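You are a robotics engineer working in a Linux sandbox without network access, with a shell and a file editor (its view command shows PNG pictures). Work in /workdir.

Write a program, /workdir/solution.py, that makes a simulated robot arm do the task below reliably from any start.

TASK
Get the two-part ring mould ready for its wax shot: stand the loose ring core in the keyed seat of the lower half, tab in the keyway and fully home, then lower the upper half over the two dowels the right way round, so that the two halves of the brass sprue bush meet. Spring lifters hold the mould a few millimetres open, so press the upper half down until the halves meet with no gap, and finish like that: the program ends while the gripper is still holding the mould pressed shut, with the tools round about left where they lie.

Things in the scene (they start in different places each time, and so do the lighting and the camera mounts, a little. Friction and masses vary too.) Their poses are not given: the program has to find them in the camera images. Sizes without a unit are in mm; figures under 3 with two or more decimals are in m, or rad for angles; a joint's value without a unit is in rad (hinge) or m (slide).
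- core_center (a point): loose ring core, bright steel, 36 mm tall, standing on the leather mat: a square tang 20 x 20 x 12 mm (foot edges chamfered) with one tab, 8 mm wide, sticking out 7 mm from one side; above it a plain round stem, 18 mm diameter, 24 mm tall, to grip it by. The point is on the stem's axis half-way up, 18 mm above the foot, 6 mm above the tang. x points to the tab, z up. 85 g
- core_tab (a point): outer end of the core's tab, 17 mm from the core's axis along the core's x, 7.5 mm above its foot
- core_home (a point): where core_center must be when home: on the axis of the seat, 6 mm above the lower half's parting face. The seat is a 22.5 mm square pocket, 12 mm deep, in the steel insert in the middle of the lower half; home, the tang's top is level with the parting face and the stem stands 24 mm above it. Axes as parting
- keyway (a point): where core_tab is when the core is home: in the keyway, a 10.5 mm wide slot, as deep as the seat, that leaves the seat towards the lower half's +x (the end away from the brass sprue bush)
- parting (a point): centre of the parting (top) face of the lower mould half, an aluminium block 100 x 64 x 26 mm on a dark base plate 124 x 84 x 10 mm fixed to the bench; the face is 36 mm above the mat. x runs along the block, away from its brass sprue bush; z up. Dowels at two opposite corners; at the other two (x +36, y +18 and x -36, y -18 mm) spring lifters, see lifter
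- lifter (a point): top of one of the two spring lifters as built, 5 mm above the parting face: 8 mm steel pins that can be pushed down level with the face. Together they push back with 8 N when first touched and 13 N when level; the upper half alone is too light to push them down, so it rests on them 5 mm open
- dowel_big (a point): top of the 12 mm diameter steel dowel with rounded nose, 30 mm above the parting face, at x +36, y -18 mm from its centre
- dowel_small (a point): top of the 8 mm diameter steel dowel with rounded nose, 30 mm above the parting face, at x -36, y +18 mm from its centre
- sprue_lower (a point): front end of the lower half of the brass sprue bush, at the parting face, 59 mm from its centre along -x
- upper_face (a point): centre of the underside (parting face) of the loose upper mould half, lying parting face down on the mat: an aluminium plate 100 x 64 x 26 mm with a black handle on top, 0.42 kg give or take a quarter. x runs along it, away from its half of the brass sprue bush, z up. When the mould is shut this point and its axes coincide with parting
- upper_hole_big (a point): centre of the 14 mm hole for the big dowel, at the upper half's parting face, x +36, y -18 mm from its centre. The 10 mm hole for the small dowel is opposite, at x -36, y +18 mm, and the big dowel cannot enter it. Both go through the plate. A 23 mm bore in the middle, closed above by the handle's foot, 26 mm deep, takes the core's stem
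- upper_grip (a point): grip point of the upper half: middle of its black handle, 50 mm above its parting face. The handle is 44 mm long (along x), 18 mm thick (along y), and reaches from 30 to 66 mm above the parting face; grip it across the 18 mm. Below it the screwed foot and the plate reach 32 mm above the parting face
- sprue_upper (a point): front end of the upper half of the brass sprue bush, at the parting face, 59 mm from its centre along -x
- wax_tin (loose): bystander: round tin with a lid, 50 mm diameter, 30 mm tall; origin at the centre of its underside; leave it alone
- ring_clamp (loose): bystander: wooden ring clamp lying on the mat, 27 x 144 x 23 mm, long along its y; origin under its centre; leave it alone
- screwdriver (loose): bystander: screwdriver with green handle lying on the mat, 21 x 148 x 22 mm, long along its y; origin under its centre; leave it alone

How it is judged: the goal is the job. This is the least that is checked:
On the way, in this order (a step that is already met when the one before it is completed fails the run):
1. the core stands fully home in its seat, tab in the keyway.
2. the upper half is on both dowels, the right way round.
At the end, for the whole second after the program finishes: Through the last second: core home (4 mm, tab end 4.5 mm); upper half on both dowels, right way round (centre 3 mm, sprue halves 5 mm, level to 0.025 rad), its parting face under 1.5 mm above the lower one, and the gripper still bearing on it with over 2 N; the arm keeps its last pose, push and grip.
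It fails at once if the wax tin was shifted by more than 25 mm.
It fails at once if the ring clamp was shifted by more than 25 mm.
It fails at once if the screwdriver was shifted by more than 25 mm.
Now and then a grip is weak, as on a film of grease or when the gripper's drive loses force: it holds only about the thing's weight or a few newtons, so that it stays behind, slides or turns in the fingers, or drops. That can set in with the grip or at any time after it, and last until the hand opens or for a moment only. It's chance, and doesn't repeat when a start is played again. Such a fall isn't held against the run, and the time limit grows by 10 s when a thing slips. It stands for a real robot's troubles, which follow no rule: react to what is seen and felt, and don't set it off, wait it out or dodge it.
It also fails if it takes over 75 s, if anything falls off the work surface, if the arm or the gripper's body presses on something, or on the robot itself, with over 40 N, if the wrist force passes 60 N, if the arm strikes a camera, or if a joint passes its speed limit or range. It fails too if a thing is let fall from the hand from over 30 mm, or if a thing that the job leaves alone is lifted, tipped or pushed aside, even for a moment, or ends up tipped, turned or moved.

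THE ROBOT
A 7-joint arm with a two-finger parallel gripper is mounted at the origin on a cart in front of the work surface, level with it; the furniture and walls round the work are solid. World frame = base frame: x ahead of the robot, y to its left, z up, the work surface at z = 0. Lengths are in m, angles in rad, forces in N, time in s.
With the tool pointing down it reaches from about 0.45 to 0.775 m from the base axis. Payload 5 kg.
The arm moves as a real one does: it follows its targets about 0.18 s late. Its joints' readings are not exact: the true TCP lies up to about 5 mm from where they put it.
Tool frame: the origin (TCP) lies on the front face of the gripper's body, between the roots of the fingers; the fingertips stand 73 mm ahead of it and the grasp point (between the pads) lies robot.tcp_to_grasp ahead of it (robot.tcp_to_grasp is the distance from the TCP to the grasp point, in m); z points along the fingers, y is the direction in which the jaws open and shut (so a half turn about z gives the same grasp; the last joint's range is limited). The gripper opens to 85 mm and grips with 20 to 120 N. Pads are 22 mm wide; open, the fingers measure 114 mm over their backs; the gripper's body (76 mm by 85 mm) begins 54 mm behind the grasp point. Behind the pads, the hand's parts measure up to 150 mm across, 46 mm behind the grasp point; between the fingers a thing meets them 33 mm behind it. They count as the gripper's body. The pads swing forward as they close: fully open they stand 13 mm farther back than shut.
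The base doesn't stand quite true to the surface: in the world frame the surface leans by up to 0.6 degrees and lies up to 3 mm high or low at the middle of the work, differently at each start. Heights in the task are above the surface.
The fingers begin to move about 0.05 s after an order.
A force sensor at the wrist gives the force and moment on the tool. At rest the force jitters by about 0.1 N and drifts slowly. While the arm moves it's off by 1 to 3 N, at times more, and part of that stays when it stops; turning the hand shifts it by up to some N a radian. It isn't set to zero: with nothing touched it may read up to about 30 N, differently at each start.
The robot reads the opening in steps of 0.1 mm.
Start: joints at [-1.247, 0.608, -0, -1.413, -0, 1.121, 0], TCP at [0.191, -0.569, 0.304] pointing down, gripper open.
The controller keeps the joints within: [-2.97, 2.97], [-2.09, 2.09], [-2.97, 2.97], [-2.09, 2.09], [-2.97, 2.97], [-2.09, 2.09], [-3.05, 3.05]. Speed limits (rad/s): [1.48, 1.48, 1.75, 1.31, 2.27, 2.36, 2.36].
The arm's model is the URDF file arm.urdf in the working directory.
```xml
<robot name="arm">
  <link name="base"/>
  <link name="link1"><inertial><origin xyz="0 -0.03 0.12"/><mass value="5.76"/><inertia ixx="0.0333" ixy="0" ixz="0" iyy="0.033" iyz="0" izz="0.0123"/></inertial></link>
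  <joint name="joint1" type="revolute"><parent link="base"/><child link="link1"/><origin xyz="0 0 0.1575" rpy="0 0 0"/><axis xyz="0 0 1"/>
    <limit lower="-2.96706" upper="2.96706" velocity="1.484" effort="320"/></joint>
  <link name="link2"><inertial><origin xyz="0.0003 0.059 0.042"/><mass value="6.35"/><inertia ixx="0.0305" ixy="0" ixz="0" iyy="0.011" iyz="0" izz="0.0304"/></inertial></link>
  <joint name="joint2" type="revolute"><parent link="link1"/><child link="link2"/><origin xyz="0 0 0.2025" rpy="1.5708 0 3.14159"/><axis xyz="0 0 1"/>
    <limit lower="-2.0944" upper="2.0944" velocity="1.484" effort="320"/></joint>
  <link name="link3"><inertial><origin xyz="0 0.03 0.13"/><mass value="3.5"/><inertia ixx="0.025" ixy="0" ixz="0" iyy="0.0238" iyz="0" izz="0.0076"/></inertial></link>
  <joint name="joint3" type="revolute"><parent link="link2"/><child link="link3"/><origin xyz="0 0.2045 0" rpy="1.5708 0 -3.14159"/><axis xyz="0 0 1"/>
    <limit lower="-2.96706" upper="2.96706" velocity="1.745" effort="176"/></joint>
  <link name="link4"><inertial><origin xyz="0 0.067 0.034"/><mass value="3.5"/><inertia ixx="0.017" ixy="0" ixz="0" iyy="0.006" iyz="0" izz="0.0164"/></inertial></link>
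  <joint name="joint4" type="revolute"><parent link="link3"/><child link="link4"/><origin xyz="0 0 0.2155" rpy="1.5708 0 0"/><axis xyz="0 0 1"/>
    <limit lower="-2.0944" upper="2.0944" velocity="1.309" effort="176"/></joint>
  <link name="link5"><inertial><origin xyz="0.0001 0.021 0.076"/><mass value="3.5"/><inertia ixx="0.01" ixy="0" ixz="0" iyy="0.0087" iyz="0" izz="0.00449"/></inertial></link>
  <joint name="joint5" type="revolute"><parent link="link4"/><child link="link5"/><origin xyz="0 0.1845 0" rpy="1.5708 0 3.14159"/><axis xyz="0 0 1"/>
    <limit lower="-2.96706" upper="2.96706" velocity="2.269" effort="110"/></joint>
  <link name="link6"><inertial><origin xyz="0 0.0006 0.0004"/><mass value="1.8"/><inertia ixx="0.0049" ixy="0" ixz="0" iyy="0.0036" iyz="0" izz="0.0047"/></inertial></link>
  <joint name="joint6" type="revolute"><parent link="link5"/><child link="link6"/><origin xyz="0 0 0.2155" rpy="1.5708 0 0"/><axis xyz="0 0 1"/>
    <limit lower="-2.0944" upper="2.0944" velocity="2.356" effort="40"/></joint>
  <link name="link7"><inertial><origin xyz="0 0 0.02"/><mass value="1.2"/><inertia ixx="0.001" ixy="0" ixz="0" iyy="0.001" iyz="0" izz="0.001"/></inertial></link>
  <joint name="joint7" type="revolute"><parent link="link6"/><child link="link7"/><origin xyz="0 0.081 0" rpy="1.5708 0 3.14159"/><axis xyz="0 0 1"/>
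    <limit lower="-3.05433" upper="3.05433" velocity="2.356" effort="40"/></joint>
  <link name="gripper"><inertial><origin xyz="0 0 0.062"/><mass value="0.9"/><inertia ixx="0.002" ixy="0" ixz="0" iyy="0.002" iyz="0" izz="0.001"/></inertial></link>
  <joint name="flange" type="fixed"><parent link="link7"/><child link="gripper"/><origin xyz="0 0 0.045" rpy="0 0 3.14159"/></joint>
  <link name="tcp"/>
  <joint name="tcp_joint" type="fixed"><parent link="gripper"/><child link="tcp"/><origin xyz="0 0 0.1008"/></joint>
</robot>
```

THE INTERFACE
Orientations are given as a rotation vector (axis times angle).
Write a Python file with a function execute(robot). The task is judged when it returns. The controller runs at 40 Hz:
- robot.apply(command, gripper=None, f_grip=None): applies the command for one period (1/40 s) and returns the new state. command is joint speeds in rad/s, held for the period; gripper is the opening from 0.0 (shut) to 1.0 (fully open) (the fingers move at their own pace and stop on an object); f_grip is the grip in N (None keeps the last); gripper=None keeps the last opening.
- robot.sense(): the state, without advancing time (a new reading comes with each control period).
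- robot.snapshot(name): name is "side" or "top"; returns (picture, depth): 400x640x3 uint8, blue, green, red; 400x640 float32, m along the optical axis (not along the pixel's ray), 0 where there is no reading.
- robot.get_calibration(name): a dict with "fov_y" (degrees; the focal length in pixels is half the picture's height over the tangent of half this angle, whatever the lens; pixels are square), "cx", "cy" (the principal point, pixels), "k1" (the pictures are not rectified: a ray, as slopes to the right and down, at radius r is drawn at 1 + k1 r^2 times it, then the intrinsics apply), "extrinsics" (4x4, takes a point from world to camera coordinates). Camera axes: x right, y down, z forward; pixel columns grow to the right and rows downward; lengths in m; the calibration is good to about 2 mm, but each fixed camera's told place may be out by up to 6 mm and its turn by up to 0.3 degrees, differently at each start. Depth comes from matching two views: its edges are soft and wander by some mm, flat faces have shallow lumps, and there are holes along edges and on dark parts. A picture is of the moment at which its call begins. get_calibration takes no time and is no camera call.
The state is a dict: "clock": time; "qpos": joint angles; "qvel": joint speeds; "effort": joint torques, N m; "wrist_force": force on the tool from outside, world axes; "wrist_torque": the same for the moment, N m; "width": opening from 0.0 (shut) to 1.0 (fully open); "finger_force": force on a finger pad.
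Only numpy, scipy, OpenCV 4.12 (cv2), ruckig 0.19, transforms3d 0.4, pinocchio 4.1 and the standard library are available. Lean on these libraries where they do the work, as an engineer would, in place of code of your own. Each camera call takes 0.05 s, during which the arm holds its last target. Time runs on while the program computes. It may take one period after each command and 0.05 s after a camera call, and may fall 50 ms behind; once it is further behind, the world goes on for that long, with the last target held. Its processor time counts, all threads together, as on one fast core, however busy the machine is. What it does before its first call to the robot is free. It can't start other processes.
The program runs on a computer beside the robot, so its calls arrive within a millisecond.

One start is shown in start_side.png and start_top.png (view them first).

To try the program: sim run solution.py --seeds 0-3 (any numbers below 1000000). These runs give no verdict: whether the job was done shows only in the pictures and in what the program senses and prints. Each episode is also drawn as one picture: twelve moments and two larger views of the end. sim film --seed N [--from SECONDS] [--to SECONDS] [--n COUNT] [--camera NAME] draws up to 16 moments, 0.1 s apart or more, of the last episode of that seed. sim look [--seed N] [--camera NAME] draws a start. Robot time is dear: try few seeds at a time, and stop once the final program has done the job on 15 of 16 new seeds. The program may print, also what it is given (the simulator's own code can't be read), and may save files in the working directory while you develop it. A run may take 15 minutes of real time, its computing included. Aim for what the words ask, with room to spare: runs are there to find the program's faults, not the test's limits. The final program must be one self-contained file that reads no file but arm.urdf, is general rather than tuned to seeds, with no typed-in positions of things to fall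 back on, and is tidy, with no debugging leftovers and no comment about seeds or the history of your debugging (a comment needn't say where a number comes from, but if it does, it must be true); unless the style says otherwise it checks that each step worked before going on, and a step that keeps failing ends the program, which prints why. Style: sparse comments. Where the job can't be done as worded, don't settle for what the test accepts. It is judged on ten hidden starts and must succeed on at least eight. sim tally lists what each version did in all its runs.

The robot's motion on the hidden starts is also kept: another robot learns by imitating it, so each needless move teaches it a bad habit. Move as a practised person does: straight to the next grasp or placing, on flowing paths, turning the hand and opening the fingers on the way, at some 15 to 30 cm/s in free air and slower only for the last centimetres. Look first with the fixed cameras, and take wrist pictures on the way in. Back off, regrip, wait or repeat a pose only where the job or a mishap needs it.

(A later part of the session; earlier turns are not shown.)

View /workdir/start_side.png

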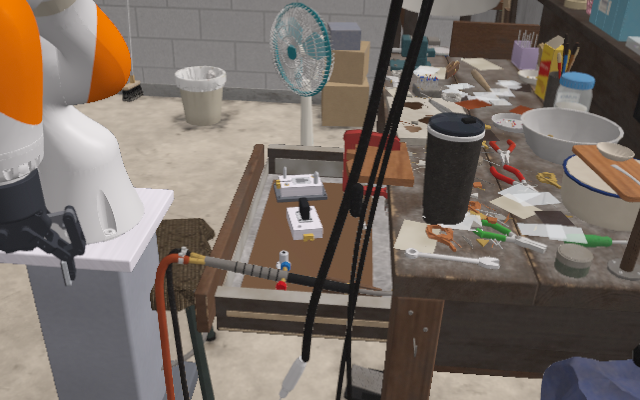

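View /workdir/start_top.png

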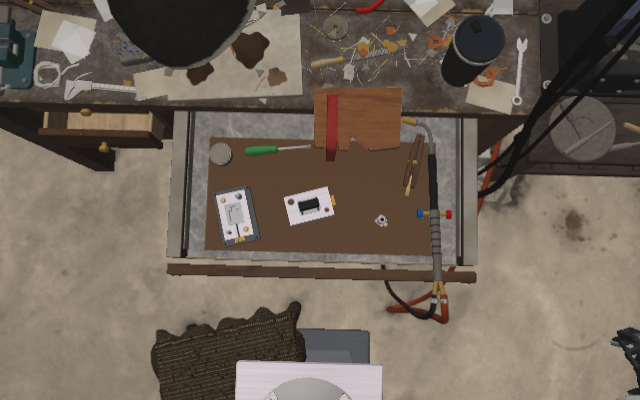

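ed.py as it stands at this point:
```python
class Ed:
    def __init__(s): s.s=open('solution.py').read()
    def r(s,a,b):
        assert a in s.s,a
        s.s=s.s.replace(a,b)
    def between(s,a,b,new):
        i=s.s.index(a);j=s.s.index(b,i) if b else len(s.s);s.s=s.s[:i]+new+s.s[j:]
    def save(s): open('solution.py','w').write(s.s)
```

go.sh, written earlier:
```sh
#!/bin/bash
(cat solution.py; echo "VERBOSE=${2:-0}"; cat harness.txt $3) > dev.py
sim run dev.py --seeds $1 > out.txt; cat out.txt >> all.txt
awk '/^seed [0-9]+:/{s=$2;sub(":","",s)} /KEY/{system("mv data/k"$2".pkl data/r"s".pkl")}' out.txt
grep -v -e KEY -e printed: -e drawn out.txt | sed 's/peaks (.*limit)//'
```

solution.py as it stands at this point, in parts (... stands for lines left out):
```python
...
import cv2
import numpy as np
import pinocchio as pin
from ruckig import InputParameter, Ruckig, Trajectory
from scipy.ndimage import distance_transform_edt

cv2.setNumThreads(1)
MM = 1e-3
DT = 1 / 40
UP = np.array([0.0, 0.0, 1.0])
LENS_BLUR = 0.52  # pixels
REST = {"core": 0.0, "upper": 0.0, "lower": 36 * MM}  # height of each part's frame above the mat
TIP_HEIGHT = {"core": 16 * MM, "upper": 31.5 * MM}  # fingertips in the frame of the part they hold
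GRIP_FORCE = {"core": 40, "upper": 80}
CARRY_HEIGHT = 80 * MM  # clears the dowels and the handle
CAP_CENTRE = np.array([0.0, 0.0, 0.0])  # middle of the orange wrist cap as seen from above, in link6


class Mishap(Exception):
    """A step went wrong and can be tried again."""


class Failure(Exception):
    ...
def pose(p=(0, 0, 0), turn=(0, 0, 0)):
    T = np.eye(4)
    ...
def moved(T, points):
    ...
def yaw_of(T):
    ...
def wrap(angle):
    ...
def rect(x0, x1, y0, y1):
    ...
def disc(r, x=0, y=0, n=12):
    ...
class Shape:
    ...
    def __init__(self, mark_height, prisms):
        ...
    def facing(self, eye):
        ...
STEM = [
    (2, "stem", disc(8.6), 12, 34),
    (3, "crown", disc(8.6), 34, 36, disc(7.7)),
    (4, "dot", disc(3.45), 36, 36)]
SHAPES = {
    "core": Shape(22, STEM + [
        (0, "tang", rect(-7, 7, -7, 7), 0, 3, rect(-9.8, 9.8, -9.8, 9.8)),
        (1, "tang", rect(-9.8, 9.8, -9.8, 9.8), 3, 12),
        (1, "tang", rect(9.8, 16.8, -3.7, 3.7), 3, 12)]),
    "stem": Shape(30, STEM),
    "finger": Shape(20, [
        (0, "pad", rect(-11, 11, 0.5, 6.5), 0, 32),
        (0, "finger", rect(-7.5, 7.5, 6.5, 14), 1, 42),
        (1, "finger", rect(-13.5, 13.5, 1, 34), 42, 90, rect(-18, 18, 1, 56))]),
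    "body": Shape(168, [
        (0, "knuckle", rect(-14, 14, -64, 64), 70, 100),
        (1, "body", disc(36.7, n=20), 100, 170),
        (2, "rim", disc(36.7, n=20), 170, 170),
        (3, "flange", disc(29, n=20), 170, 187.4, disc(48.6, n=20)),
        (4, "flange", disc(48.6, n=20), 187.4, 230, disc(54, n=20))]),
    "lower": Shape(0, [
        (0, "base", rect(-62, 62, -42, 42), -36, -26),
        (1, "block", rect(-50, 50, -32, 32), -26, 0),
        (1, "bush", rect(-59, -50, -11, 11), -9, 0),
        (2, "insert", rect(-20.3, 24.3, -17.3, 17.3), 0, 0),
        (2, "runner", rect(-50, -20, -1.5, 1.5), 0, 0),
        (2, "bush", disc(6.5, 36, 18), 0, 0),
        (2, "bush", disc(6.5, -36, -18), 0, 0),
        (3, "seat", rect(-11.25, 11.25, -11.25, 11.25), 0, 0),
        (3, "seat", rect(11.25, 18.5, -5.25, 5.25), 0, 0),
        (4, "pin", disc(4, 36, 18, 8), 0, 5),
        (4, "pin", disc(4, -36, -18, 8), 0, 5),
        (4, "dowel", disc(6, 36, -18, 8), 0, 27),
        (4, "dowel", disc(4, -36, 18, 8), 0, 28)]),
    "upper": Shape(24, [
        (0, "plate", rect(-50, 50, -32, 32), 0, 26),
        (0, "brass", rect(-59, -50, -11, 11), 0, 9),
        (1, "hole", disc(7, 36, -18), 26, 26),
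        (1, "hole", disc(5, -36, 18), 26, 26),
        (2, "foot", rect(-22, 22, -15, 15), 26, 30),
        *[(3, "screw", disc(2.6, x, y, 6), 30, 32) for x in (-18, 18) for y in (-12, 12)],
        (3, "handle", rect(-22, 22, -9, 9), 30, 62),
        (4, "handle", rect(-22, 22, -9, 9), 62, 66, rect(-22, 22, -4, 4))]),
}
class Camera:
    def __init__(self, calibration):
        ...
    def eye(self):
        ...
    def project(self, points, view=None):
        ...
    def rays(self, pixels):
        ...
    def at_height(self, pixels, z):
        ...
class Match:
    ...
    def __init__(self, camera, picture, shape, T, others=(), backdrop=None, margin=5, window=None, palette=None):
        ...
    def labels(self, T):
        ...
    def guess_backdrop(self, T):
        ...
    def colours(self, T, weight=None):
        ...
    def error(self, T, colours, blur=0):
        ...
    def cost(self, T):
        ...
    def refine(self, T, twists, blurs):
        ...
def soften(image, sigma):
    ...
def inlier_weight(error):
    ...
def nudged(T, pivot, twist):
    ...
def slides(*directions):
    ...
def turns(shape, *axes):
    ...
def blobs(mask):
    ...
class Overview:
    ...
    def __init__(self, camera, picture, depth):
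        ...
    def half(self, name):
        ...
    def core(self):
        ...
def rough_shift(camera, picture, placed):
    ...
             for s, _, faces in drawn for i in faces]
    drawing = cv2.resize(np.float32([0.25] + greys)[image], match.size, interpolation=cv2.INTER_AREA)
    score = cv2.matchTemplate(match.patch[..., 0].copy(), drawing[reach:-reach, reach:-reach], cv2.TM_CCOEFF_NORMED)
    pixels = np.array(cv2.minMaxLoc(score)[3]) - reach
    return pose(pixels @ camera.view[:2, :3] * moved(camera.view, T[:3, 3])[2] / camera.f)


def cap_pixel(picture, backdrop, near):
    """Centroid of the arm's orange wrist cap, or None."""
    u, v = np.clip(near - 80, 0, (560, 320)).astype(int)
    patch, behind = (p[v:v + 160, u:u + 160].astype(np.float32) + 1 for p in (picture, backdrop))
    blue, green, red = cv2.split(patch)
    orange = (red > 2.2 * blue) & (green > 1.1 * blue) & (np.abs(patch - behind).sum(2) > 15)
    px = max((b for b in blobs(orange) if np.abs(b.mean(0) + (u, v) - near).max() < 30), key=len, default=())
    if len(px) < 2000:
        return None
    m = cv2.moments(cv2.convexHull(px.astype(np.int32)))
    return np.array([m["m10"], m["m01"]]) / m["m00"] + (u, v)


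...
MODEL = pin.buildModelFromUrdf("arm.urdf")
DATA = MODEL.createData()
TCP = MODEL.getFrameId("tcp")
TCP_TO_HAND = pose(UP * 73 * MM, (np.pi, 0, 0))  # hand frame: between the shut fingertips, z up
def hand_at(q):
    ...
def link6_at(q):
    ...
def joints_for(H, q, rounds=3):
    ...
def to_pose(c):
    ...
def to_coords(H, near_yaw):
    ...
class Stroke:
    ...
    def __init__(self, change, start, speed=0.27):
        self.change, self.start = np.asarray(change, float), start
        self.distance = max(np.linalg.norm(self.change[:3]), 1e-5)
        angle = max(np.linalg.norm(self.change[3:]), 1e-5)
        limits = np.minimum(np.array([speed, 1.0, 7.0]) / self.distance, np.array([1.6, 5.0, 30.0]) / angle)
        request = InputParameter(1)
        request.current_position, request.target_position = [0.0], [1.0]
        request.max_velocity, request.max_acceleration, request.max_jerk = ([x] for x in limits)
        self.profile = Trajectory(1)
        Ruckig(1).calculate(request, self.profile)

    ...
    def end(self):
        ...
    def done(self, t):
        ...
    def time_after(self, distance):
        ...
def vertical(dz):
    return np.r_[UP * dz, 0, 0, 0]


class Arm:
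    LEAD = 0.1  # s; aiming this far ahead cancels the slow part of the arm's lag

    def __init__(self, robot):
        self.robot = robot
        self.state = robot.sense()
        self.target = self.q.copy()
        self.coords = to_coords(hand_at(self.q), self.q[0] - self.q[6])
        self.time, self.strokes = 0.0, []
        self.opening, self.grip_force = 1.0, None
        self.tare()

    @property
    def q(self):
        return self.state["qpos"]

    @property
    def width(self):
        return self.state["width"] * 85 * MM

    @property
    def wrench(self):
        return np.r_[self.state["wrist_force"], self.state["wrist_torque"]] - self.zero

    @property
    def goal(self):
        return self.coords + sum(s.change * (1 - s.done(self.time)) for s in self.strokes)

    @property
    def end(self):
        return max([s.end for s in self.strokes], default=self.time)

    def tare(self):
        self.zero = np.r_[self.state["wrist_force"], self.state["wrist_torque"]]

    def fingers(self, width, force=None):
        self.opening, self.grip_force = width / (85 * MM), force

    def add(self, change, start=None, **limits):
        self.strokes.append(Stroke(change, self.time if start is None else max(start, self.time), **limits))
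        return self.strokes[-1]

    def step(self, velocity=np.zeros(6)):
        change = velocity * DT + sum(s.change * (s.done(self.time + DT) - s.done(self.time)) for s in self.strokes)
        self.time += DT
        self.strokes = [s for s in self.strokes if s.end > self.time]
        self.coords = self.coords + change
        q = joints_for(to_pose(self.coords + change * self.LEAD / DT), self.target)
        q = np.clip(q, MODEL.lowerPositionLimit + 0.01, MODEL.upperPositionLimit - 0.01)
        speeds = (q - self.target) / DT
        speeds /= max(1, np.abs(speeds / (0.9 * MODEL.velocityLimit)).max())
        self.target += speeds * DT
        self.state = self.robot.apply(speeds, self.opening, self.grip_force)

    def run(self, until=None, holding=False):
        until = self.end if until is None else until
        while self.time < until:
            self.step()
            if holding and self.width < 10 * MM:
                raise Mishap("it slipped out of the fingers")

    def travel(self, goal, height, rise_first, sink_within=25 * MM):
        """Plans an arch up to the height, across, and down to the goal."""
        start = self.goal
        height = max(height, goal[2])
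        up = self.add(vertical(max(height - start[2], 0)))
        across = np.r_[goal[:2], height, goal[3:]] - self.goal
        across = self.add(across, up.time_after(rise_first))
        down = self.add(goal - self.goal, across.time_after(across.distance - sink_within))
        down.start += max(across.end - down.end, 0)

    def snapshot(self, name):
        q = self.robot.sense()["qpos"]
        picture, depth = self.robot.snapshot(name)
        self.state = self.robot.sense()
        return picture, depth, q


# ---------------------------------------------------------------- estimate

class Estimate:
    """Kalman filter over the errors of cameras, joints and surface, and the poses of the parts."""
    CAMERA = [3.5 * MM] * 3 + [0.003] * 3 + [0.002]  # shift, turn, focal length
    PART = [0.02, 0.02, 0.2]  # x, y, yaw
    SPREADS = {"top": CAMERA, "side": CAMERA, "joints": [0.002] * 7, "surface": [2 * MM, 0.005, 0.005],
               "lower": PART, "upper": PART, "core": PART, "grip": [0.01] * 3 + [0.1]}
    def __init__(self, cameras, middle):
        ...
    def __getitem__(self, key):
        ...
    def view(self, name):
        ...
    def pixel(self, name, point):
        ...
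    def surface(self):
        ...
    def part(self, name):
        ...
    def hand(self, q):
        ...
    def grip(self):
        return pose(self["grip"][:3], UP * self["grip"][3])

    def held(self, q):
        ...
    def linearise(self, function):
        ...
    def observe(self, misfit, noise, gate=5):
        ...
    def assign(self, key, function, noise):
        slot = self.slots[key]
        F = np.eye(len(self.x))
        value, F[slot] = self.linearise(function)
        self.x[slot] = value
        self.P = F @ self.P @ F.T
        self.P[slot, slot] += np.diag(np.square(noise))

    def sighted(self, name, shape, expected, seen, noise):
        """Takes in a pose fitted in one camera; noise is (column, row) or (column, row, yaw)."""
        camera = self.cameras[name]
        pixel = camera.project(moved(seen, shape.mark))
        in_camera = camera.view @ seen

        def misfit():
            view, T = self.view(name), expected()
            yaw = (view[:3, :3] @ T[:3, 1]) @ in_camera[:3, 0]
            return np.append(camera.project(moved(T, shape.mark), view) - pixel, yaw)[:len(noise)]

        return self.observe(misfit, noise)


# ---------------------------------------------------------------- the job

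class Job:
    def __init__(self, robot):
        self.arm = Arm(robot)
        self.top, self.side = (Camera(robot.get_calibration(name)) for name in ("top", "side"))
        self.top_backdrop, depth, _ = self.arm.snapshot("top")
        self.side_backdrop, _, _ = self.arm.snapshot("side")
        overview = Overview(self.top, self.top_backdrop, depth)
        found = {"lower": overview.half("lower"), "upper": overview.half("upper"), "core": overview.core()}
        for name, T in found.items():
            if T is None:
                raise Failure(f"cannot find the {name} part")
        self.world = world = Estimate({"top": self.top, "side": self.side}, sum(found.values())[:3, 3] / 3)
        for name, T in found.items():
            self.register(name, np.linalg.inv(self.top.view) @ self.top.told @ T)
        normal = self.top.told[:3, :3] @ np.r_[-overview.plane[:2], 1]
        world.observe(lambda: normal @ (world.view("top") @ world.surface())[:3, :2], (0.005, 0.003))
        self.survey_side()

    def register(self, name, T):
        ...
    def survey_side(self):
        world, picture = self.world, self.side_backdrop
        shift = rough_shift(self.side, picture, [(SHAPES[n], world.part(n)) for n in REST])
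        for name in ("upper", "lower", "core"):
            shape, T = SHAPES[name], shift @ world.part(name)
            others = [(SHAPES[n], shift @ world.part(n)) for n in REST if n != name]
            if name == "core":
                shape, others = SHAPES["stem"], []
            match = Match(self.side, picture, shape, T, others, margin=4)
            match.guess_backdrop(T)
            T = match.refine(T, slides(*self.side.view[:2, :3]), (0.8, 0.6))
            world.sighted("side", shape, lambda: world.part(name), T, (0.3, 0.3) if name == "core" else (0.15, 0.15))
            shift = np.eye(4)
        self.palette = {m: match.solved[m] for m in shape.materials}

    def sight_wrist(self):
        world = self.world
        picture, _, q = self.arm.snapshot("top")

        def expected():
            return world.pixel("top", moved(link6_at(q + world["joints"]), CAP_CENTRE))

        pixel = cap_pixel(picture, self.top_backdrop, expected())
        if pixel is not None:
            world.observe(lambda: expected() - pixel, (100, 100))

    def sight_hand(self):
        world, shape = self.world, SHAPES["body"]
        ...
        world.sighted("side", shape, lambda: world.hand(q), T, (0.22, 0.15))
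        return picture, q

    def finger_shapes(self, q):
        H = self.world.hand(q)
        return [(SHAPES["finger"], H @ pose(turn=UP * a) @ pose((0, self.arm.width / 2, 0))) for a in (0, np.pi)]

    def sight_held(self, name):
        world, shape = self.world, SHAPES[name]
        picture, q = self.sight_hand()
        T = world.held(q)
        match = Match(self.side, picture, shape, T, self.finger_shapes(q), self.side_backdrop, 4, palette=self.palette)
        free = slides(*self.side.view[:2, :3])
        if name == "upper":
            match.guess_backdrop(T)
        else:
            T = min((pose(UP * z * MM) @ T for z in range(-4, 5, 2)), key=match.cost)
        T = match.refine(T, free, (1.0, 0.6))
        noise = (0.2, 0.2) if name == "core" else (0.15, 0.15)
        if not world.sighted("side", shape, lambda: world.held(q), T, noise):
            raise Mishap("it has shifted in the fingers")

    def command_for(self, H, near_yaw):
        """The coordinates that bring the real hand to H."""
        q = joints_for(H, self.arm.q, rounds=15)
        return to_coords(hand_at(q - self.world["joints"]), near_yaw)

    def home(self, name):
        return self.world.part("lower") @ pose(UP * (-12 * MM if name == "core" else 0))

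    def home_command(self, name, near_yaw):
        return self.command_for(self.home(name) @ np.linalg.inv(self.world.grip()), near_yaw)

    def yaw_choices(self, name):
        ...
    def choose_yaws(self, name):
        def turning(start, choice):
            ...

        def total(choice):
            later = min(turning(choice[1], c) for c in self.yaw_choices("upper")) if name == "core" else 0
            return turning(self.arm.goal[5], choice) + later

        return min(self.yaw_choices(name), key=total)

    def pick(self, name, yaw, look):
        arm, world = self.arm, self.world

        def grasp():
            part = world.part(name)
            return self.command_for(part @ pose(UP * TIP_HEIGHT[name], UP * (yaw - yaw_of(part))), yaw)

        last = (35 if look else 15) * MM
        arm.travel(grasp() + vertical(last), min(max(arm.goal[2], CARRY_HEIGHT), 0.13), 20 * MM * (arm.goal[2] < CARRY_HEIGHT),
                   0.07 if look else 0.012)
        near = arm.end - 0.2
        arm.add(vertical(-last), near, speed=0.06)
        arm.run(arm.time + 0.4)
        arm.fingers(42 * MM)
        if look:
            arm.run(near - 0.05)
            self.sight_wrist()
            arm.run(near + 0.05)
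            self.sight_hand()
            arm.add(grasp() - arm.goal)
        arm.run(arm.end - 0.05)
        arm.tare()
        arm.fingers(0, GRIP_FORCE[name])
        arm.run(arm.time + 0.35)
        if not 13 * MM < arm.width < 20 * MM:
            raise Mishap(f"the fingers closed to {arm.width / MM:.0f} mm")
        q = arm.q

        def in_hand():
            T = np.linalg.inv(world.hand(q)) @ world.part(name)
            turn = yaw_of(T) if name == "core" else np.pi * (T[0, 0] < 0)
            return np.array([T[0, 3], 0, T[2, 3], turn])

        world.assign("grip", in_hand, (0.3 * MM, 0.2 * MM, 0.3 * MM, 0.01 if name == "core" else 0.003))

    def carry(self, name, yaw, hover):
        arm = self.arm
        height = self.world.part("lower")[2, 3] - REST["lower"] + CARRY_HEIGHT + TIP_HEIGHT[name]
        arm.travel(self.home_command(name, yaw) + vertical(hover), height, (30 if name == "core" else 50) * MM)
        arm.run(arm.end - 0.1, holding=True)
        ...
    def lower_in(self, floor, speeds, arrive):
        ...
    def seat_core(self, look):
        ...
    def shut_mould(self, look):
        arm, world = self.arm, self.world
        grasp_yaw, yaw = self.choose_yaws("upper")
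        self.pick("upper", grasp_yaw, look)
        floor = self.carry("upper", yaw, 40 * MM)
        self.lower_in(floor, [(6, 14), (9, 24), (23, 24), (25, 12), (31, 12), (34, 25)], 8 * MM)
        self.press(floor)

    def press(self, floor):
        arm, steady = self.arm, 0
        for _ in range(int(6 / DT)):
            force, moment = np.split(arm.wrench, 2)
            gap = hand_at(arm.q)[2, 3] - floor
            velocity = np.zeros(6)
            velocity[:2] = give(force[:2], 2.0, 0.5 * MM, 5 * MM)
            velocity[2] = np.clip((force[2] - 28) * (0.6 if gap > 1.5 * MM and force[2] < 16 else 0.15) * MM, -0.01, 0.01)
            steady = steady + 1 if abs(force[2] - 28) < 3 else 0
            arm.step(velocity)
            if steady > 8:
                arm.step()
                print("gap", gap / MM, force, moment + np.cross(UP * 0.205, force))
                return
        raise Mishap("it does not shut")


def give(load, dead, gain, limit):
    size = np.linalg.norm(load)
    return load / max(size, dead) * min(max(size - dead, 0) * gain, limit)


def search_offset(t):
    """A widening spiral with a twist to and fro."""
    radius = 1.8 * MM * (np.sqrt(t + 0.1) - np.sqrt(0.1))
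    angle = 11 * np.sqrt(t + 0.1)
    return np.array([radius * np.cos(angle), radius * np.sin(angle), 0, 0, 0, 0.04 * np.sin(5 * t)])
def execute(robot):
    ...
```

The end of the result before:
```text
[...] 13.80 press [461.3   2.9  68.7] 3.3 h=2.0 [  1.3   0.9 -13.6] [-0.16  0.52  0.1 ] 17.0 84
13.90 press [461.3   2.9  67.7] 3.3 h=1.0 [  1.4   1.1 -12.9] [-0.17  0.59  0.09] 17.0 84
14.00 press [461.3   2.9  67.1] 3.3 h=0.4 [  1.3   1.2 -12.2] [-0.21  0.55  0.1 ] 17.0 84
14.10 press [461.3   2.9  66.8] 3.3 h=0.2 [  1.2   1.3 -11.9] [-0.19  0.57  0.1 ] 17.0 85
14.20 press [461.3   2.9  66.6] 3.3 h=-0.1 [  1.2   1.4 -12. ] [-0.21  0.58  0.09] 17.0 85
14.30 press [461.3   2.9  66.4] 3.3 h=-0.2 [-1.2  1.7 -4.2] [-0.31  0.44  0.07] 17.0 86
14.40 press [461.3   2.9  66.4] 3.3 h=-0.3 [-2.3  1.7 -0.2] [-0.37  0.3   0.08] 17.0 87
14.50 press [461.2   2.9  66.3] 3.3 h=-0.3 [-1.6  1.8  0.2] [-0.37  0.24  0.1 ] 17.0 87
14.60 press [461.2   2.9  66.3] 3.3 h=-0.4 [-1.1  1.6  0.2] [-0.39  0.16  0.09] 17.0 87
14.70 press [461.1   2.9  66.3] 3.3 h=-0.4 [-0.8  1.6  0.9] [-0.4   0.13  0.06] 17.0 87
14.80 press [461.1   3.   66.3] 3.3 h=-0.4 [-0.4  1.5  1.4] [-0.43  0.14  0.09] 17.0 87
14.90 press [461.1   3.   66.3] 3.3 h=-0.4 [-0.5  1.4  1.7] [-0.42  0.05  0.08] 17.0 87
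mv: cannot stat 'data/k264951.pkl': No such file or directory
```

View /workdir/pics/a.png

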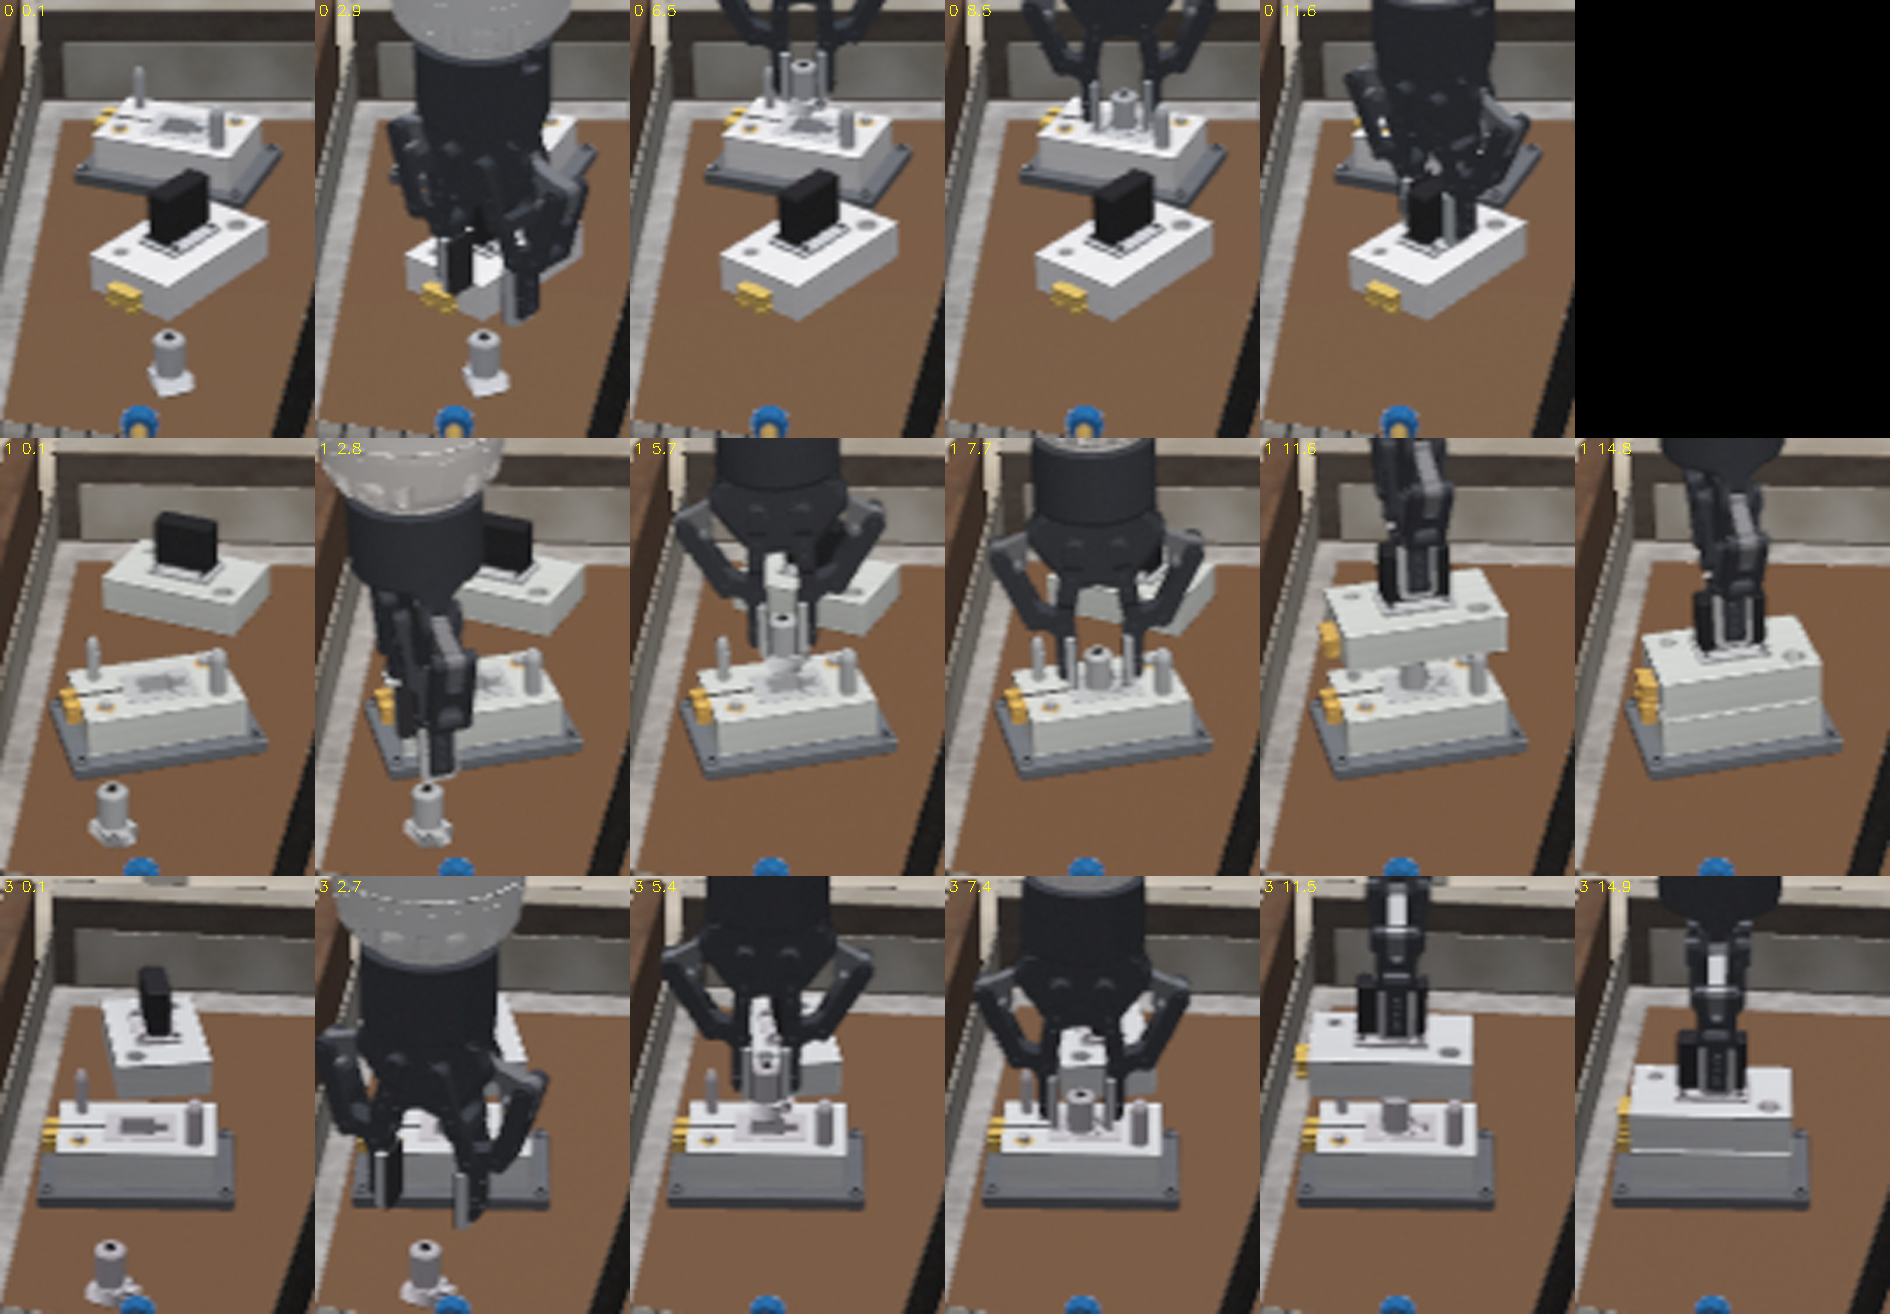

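```bash
cd /workdir; python3 - <<'E'
from ed import *
e=Ed()
e.r('"upper": 31.5 * MM}','"upper": 32 * MM}')
e.between("def cap_pixel","    if len(px) < 2000",'''def cap_pixel(picture, near):
    """Centroid of the arm's orange wrist cap, or None."""
    u, v = np.clip(near - 80, 0, (480, 240)).astype(int)
    blue, green, red = cv2.split(picture[v:v + 160, u:u + 160].astype(np.float32) + 1)
    orange = np.minimum(red - blue, 3 * (green - blue)) / (red + blue)
    orange = cv2.morphologyEx(np.uint8(orange > 0.75 * np.median(orange[65:95, 65:95])), cv2.MORPH_OPEN, None)
    px = max((b for b in blobs(orange) if np.abs(b.mean(0) + (u, v) - near).max() < 30), key=len, default=())
''')
e.r("cap_pixel(picture, self.top_backdrop, expected())","cap_pixel(picture, expected())")
e.r('"grip": [0.01] * 3 + [0.1]}','"grip": [0.01] * 3 + [0.1] * 2}')
e.r('''        return pose(self["grip"][:3], UP * self["grip"][3])''','''        *offset, yaw, pitch = self["grip"]
        return pose(turn=(0, pitch, 0)) @ pose(offset, UP * yaw)''')
e.r('''    def sighted(''','''    def loosen(self, key, noise):
        self.P[self.slots[key], self.slots[key]] += np.diag(np.square(noise))

    def sighted(''')
e.r("seen, noise):","seen, noise, axis=2, gate=5):")
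e.r("(column, row, yaw).","(column, row, turn about the axis).")
e.r("yaw = (view[:3, :3] @ T[:3, 1]) @ in_camera[:3, 0]","turn = (view[:3, :3] @ T[:3, axis - 1]) @ in_camera[:3, axis - 2]")
e.r("- pixel, yaw)","- pixel, turn)");e.r("self.observe(misfit, noise)","self.observe(misfit, noise, gate)")
e.between("    def sight_held","    def command_for",'''    def sight_held(self, name):
        world, shape = self.world, SHAPES[name]
        picture, q = self.sight_hand()
        T = world.held(q)
        window = np.r_[shape.points, shape.points - UP * 16 * MM]
        match = Match(self.side, picture, shape, T, self.finger_shapes(q), self.side_backdrop, 4, window, self.palette)
        free = slides(*self.side.view[:2, :3])
        if name == "core":
            T = min((pose(UP * z * MM) @ T for z in range(-16, 7, 2)), key=match.cost)
            noise, slip = (0.2, 0.2), (1 * MM, 0, 8 * MM, 0, 0)
        else:
            T = min((pose(UP * z * MM) @ T for z in range(-24, 1, 4)), key=match.cost)
            free += turns(shape, T[:3, 1])
            noise, slip = (0.15, 0.15, 0.008), (4 * MM, 0, 12 * MM, 0, 0.1)
        T = match.refine(T, free, (1.2, 0.6))
        if not world.sighted("side", shape, lambda: world.held(q), T, noise, axis=1, gate=3.3):
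            print(f"The {name} part has slid in the fingers")
            world.loosen("grip", slip)
            if not world.sighted("side", shape, lambda: world.held(q), T, noise, axis=1):
                raise Mishap("it is not where the fingers should hold it")

''')
e.r('''            shift = np.eye(4)
        self.palette = {m: match.solved[m] for m in shape.materials}
''','''            shift = np.eye(4)
            self.palette.update({m: match.solved[m] for m in shape.materials if m in ("stem", "crown", "dot", "plate")})
''')
e.r("        self.survey_side()\n","        self.palette = {}\n        self.survey_side()\n")
e.between("    def pick(","        if not 13 * MM",'''    def pick(self, name, yaw, look):
        arm, world = self.arm, self.world

        def grasp():
            part = world.part(name)
            return self.command_for(part @ pose(UP * TIP_HEIGHT[name], UP * (yaw - yaw_of(part))), yaw)

        last = (35 if look else 15) * MM
        short = vertical(3 * MM if name == "upper" else 0)
        low = arm.goal[2] < CARRY_HEIGHT
        arm.travel(grasp() + short + vertical(last), CARRY_HEIGHT, 20 * MM if low else 0, 0.012 if low else 0.07)
        near = arm.end - 0.2
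        arm.add(vertical(-last), near, speed=0.06)
        arm.run(arm.time + 0.4)
        arm.fingers(42 * MM)
        if look:
            arm.run(near - 0.05)
            self.sight_wrist()
            arm.run(near + 0.05)
            self.sight_hand()
            arm.add(grasp() + short - arm.goal)
        if name == "upper":
            # Fingertips down on the handle's foot, so that they can bear on it when pressing.
            arm.run(arm.end - 0.2)
            arm.tare()
            arm.fingers(26 * MM)
            if not arm.touch_down(7 * MM, 7 * MM):
                raise Mishap("the handle's foot is not there")
            arm.add(vertical(1.0 * MM))
            arm.run(arm.time + 0.1)
        else:
            arm.run(arm.end - 0.05)
        arm.fingers(0, GRIP_FORCE[name])
        arm.run(arm.time + (0.3 if name == "core" else 0.25))
''')
e.r("T[2, 3], turn])","T[2, 3] - 0.3 * MM, turn, 0])")
e.r('''0.01 if name == "core" else 0.003))''','''0.01 if name == "core" else 0.003, 0.006))
        print("grip", world["grip"] / MM)''')
e.r('''    def travel(''','''    def touch_down(self, speed, reach):
        for _ in range(int(reach / speed / DT)):
            self.step(vertical(-speed))
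            if self.wrench[2] > 4:
                return True
        return False

    def travel(''')
e.r("height = max(height, goal[2])\n        up = self.add(vertical(max(height - start[2], 0)))","height = max(height, goal[2], start[2] - 0.05)\n        up = self.add(vertical(max(height - start[2], 0)))")
e.r("np.array([1.6, 5.0, 30.0])","np.array([1.6, 6.0, 40.0])")
e.between("    def press(","def give(",'''    def press(self, floor):
        """Pushes the lifters down and lets the plate settle flat on the lower half."""
        arm = self.arm
        first_touch, steady = arm.coords[2], 0.0
        for _ in range(int(6 / DT)):
            force, moment = np.split(arm.wrench, 2)
            moment = (moment + np.cross(UP * SENSOR_HEIGHT, force))[:2]
            on_lifters = force[2] < 16 and first_touch - arm.coords[2] < 2.5 * MM
            velocity = np.zeros(6)
            velocity[:2] = give(force[:2], 2.0, 0.5 * MM, 5 * MM)
            velocity[2] = -10 * MM if on_lifters else (force[2] - PRESS_FORCE) * 0.2 * MM
            velocity[3:5] = give(moment, 0.15, 0.08, 0.04)
            arm.step(velocity)
            steady = steady + DT if abs(force[2] - PRESS_FORCE) < 5 else 0
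            if steady > (0.15 if np.linalg.norm(moment) < 0.25 else 1.5):
                arm.step()
                print("gap", (hand_at(arm.q)[2, 3] - floor) / MM, (first_touch - arm.coords[2]) / MM, force, moment, steady)
                return
        raise Mishap("it does not shut")


''')
e.r("CAP_CENTRE = ","PRESS_FORCE = 28\nSENSOR_HEIGHT = 206 * MM  # of the force sensor above the held upper half's parting face\nCAP_CENTRE = ")
e.save()
s=open('harness.txt').read()
s=s.replace("        cal={n:","""        ev=[];pv=None
        for c,g,st,w,fl in r.log:
            cur=(round(st['width']*85,1),round(st['finger_force']))
            if g==0 and 'pick' not in w:
                if pv and (abs(cur[0]-pv[0])>.15 or abs(cur[1]-pv[1])>.06*pv[1]+.6) and 'press' not in w: ev.append((round(st['clock'],2),w[-2][:5] if 0 else w[2 if w[1]=='run' else 1][:5],*cur));pv=cur
                pv=pv or cur
            else: pv=None
        if ev: print('grip events',ev[:10])
        cal={n:""")
open('harness.txt','w').write(s)
E
./go.sh 0-5 1 | grep -v survey_side
```

```text
seed 0: ran (14.92 s, 0.12 s of it while the program computed)
  : {'wrist_N': 24.97, 'joint_speed': 0.85}
     obs sight_wrist [ 5.32 11.24] True
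     obs sight_hand [-1.94 -0.01] True
    grip [  -0.26    0.    -16.75 1171.96    0.  ]
     obs sight_wrist [14.69  7.9 ] True
     obs sight_hand [ 0.18 -0.12] True
     obs sight_held [0.39 1.02] True
    core offset [0.85 0.03 0.51] 0.46605578
     obs seat_core [ 0.39 -0.1   0.88] True
    grip [ -0.15   0.   -33.8    0.     0.  ]
     obs sight_wrist [12.21  5.81] True
     obs sight_hand [ 0.31 -0.09] True
     obs sight_held [ 0.15  0.11 -0.51] False
    The upper part has slid in the fingers
     obs sight_held [ 0.15  0.11 -0.51] False
    Stopped: it is not where the fingers should hold it
seed 1: ran (25.67 s, 0.17 s of it while the program computed)
  : {'wrist_N': 29.14, 'joint_speed': 0.78}
     obs sight_wrist [7.91 8.66] True
     obs sight_hand [-0.2   0.78] True
    grip [   0.35    0.    -16.67 1786.52    0.  ]
     obs sight_wrist [11.16  8.7 ] True
     obs sight_hand [0.19 0.24] True
     obs sight_held [0.58 1.54] True
    core offset [-0.85 -0.05  0.16] 0.35811692
     obs seat_core [-0.02 -0.    0.57] True
    grip [ -0.16   0.   -31.9    0.     0.  ]
     obs sight_wrist [7.35 6.17] True
     obs sight_hand [0.09 0.33] True
     obs sight_held [-0.12  0.37  0.25] False
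    The upper part has slid in the fingers
     obs sight_held [-0.12  0.37  0.25] True
    Stopped: it does not go in
seed 2: ran (14.02 s, 0.17 s of it while the program computed)
  : {'wrist_N': 17.92, 'joint_speed': 0.54}
     obs sight_wrist [ 5.56 12.86] True
     obs sight_hand [-2.46  0.83] True
    grip [  -0.01    0.    -16.33 1204.07    0.  ]
     obs sight_wrist [14.84  8.85] True
     obs sight_hand [0.61 0.05] True
     obs sight_held [-0.3  -0.03] True
    core offset [-1.26 -0.05  0.27] 0.5362221
     obs seat_core [-0.02 -0.01  0.21] True
    grip [  0.04   0.   -33.46   0.     0.  ]
     obs sight_wrist [13.91  6.29] True
     obs sight_hand [0.75 0.03] True
     obs sight_held [-0.36  0.36 -0.47] False
    The upper part has slid in the fingers
     obs sight_held [-0.36  0.36 -0.47] False
    Stopped: it is not where the fingers should hold it
seed 3: ran (16.58 s, 0.11 s of it while the program computed)
  : {'wrist_N': 22.52, 'joint_speed': 0.84}
     obs sight_wrist [ 2.34 11.85] True
     obs sight_hand [-0.74  0.59] True
    grip [  -0.      0.    -16.32 1554.      0.  ]
     obs sight_wrist [ 6.49 11.17] True
     obs sight_hand [0.22 0.24] True
     obs sight_held [0.09 0.02] True
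    core offset [-0.92 -0.04 -0.17] 0.36738396
     obs seat_core [-0.02  0.    0.36] True
    grip [  0.     0.   -31.92   0.     0.  ]
     obs sight_wrist [6.06 8.34] True
     obs sight_hand [ 0.05 -0.01] True
     obs sight_held [ 2.09 -0.5  -0.02] True
    gap -0.7718357988584085 4.295707874098095 [-2.8   1.32 24.01] [-0.22 -0.1 ] 0.19999999999999998
seed 4: ran (5.49 s, 0.17 s of it while the program computed)
  : {'wrist_N': 6.64, 'joint_speed': 0.42}
     obs sight_wrist [7.85 7.5 ] True
     obs sight_hand [0.24 0.48] True
    Stopped: the fingers closed to 22 mm
seed 5: stopped at 12.82 s: the force at the wrist passed 60 N (12.82 s, 0.14 s of it while the program computed)
  : {'wrist_N': 62.52, 'joint_speed': 0.82}
     obs sight_wrist [4.94 9.77] True
     obs sight_hand [0.19 0.55] True
    grip [  -0.01    0.    -16.32 1303.08    0.  ]
     obs sight_wrist [ 8.31 10.95] True
     obs sight_hand [0.26 0.29] True
     obs sight_held [-0.11  0.12] True
    core offset [-0.69 -0.04  0.08] 0.40619773
     obs seat_core [-0.02 -0.01  0.13] True
    grip [  0.11   0.   -33.43   0.     0.  ]
     obs sight_wrist [7.91 8.04] True
     obs sight_hand [0.03 0.1 ] True
     obs sight_held [ 0.01  0.59 -0.31] False
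    The upper part has slid in the fingers
     obs sight_held [ 0.01  0.59 -0.31] True
    Traceback (most recent call last):
      File "/workdir/dev.py", line 933, in execute
        try: _ex(r)
             ~~~^^^
      File "/workdir/dev.py", line 902, in execute
        job.shut_mould(False)
        ~~~~~~~~~~~~~~^^^^^^^
      File "/workdir/dev.py", line 862, in shut_mould
        self.lower_in(floor, [(6, 14), (9, 24), (23, 24), (25, 12), (31, 12), (34, 25)], 8 * MM)
        ~~~~~~~~~~~~~^^^^^^^^^^^^^^^^^^^^^^^^^^^^^^^^^^^^^^^^^^^^^^^^^^^^^^^^^^^^^^^^^^^^^^^^^^^
      File "/workdir/dev.py", line 834, in lower_in
        arm.step(velocity)
        ~~~~~~~~^^^^^^^^^^
      File "/workdir/dev.py", line 506, in step
        self.state = self.robot.apply(speeds, self.opening, self.grip_force)
                     ~~~~~~~~~~~~~~~~^^^^^^^^^^^^^^^^^^^^^^^^^^^^^^^^^^^^^^^
      File "/workdir/dev.py", line 927, in apply
        if np.linalg.norm(st['wrist_force']-s.log[0][2]['wrist_force'])>52: raise RuntimeError('HIGH FORCE')
                                                                            ^^^^^^^^^^^^^^^^^^^^^^^^^^^^^^^^
    RuntimeError: HIGH FORCE
    
    grip events [(12.79, 'lower', 17.0, 98)]
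6 run
```

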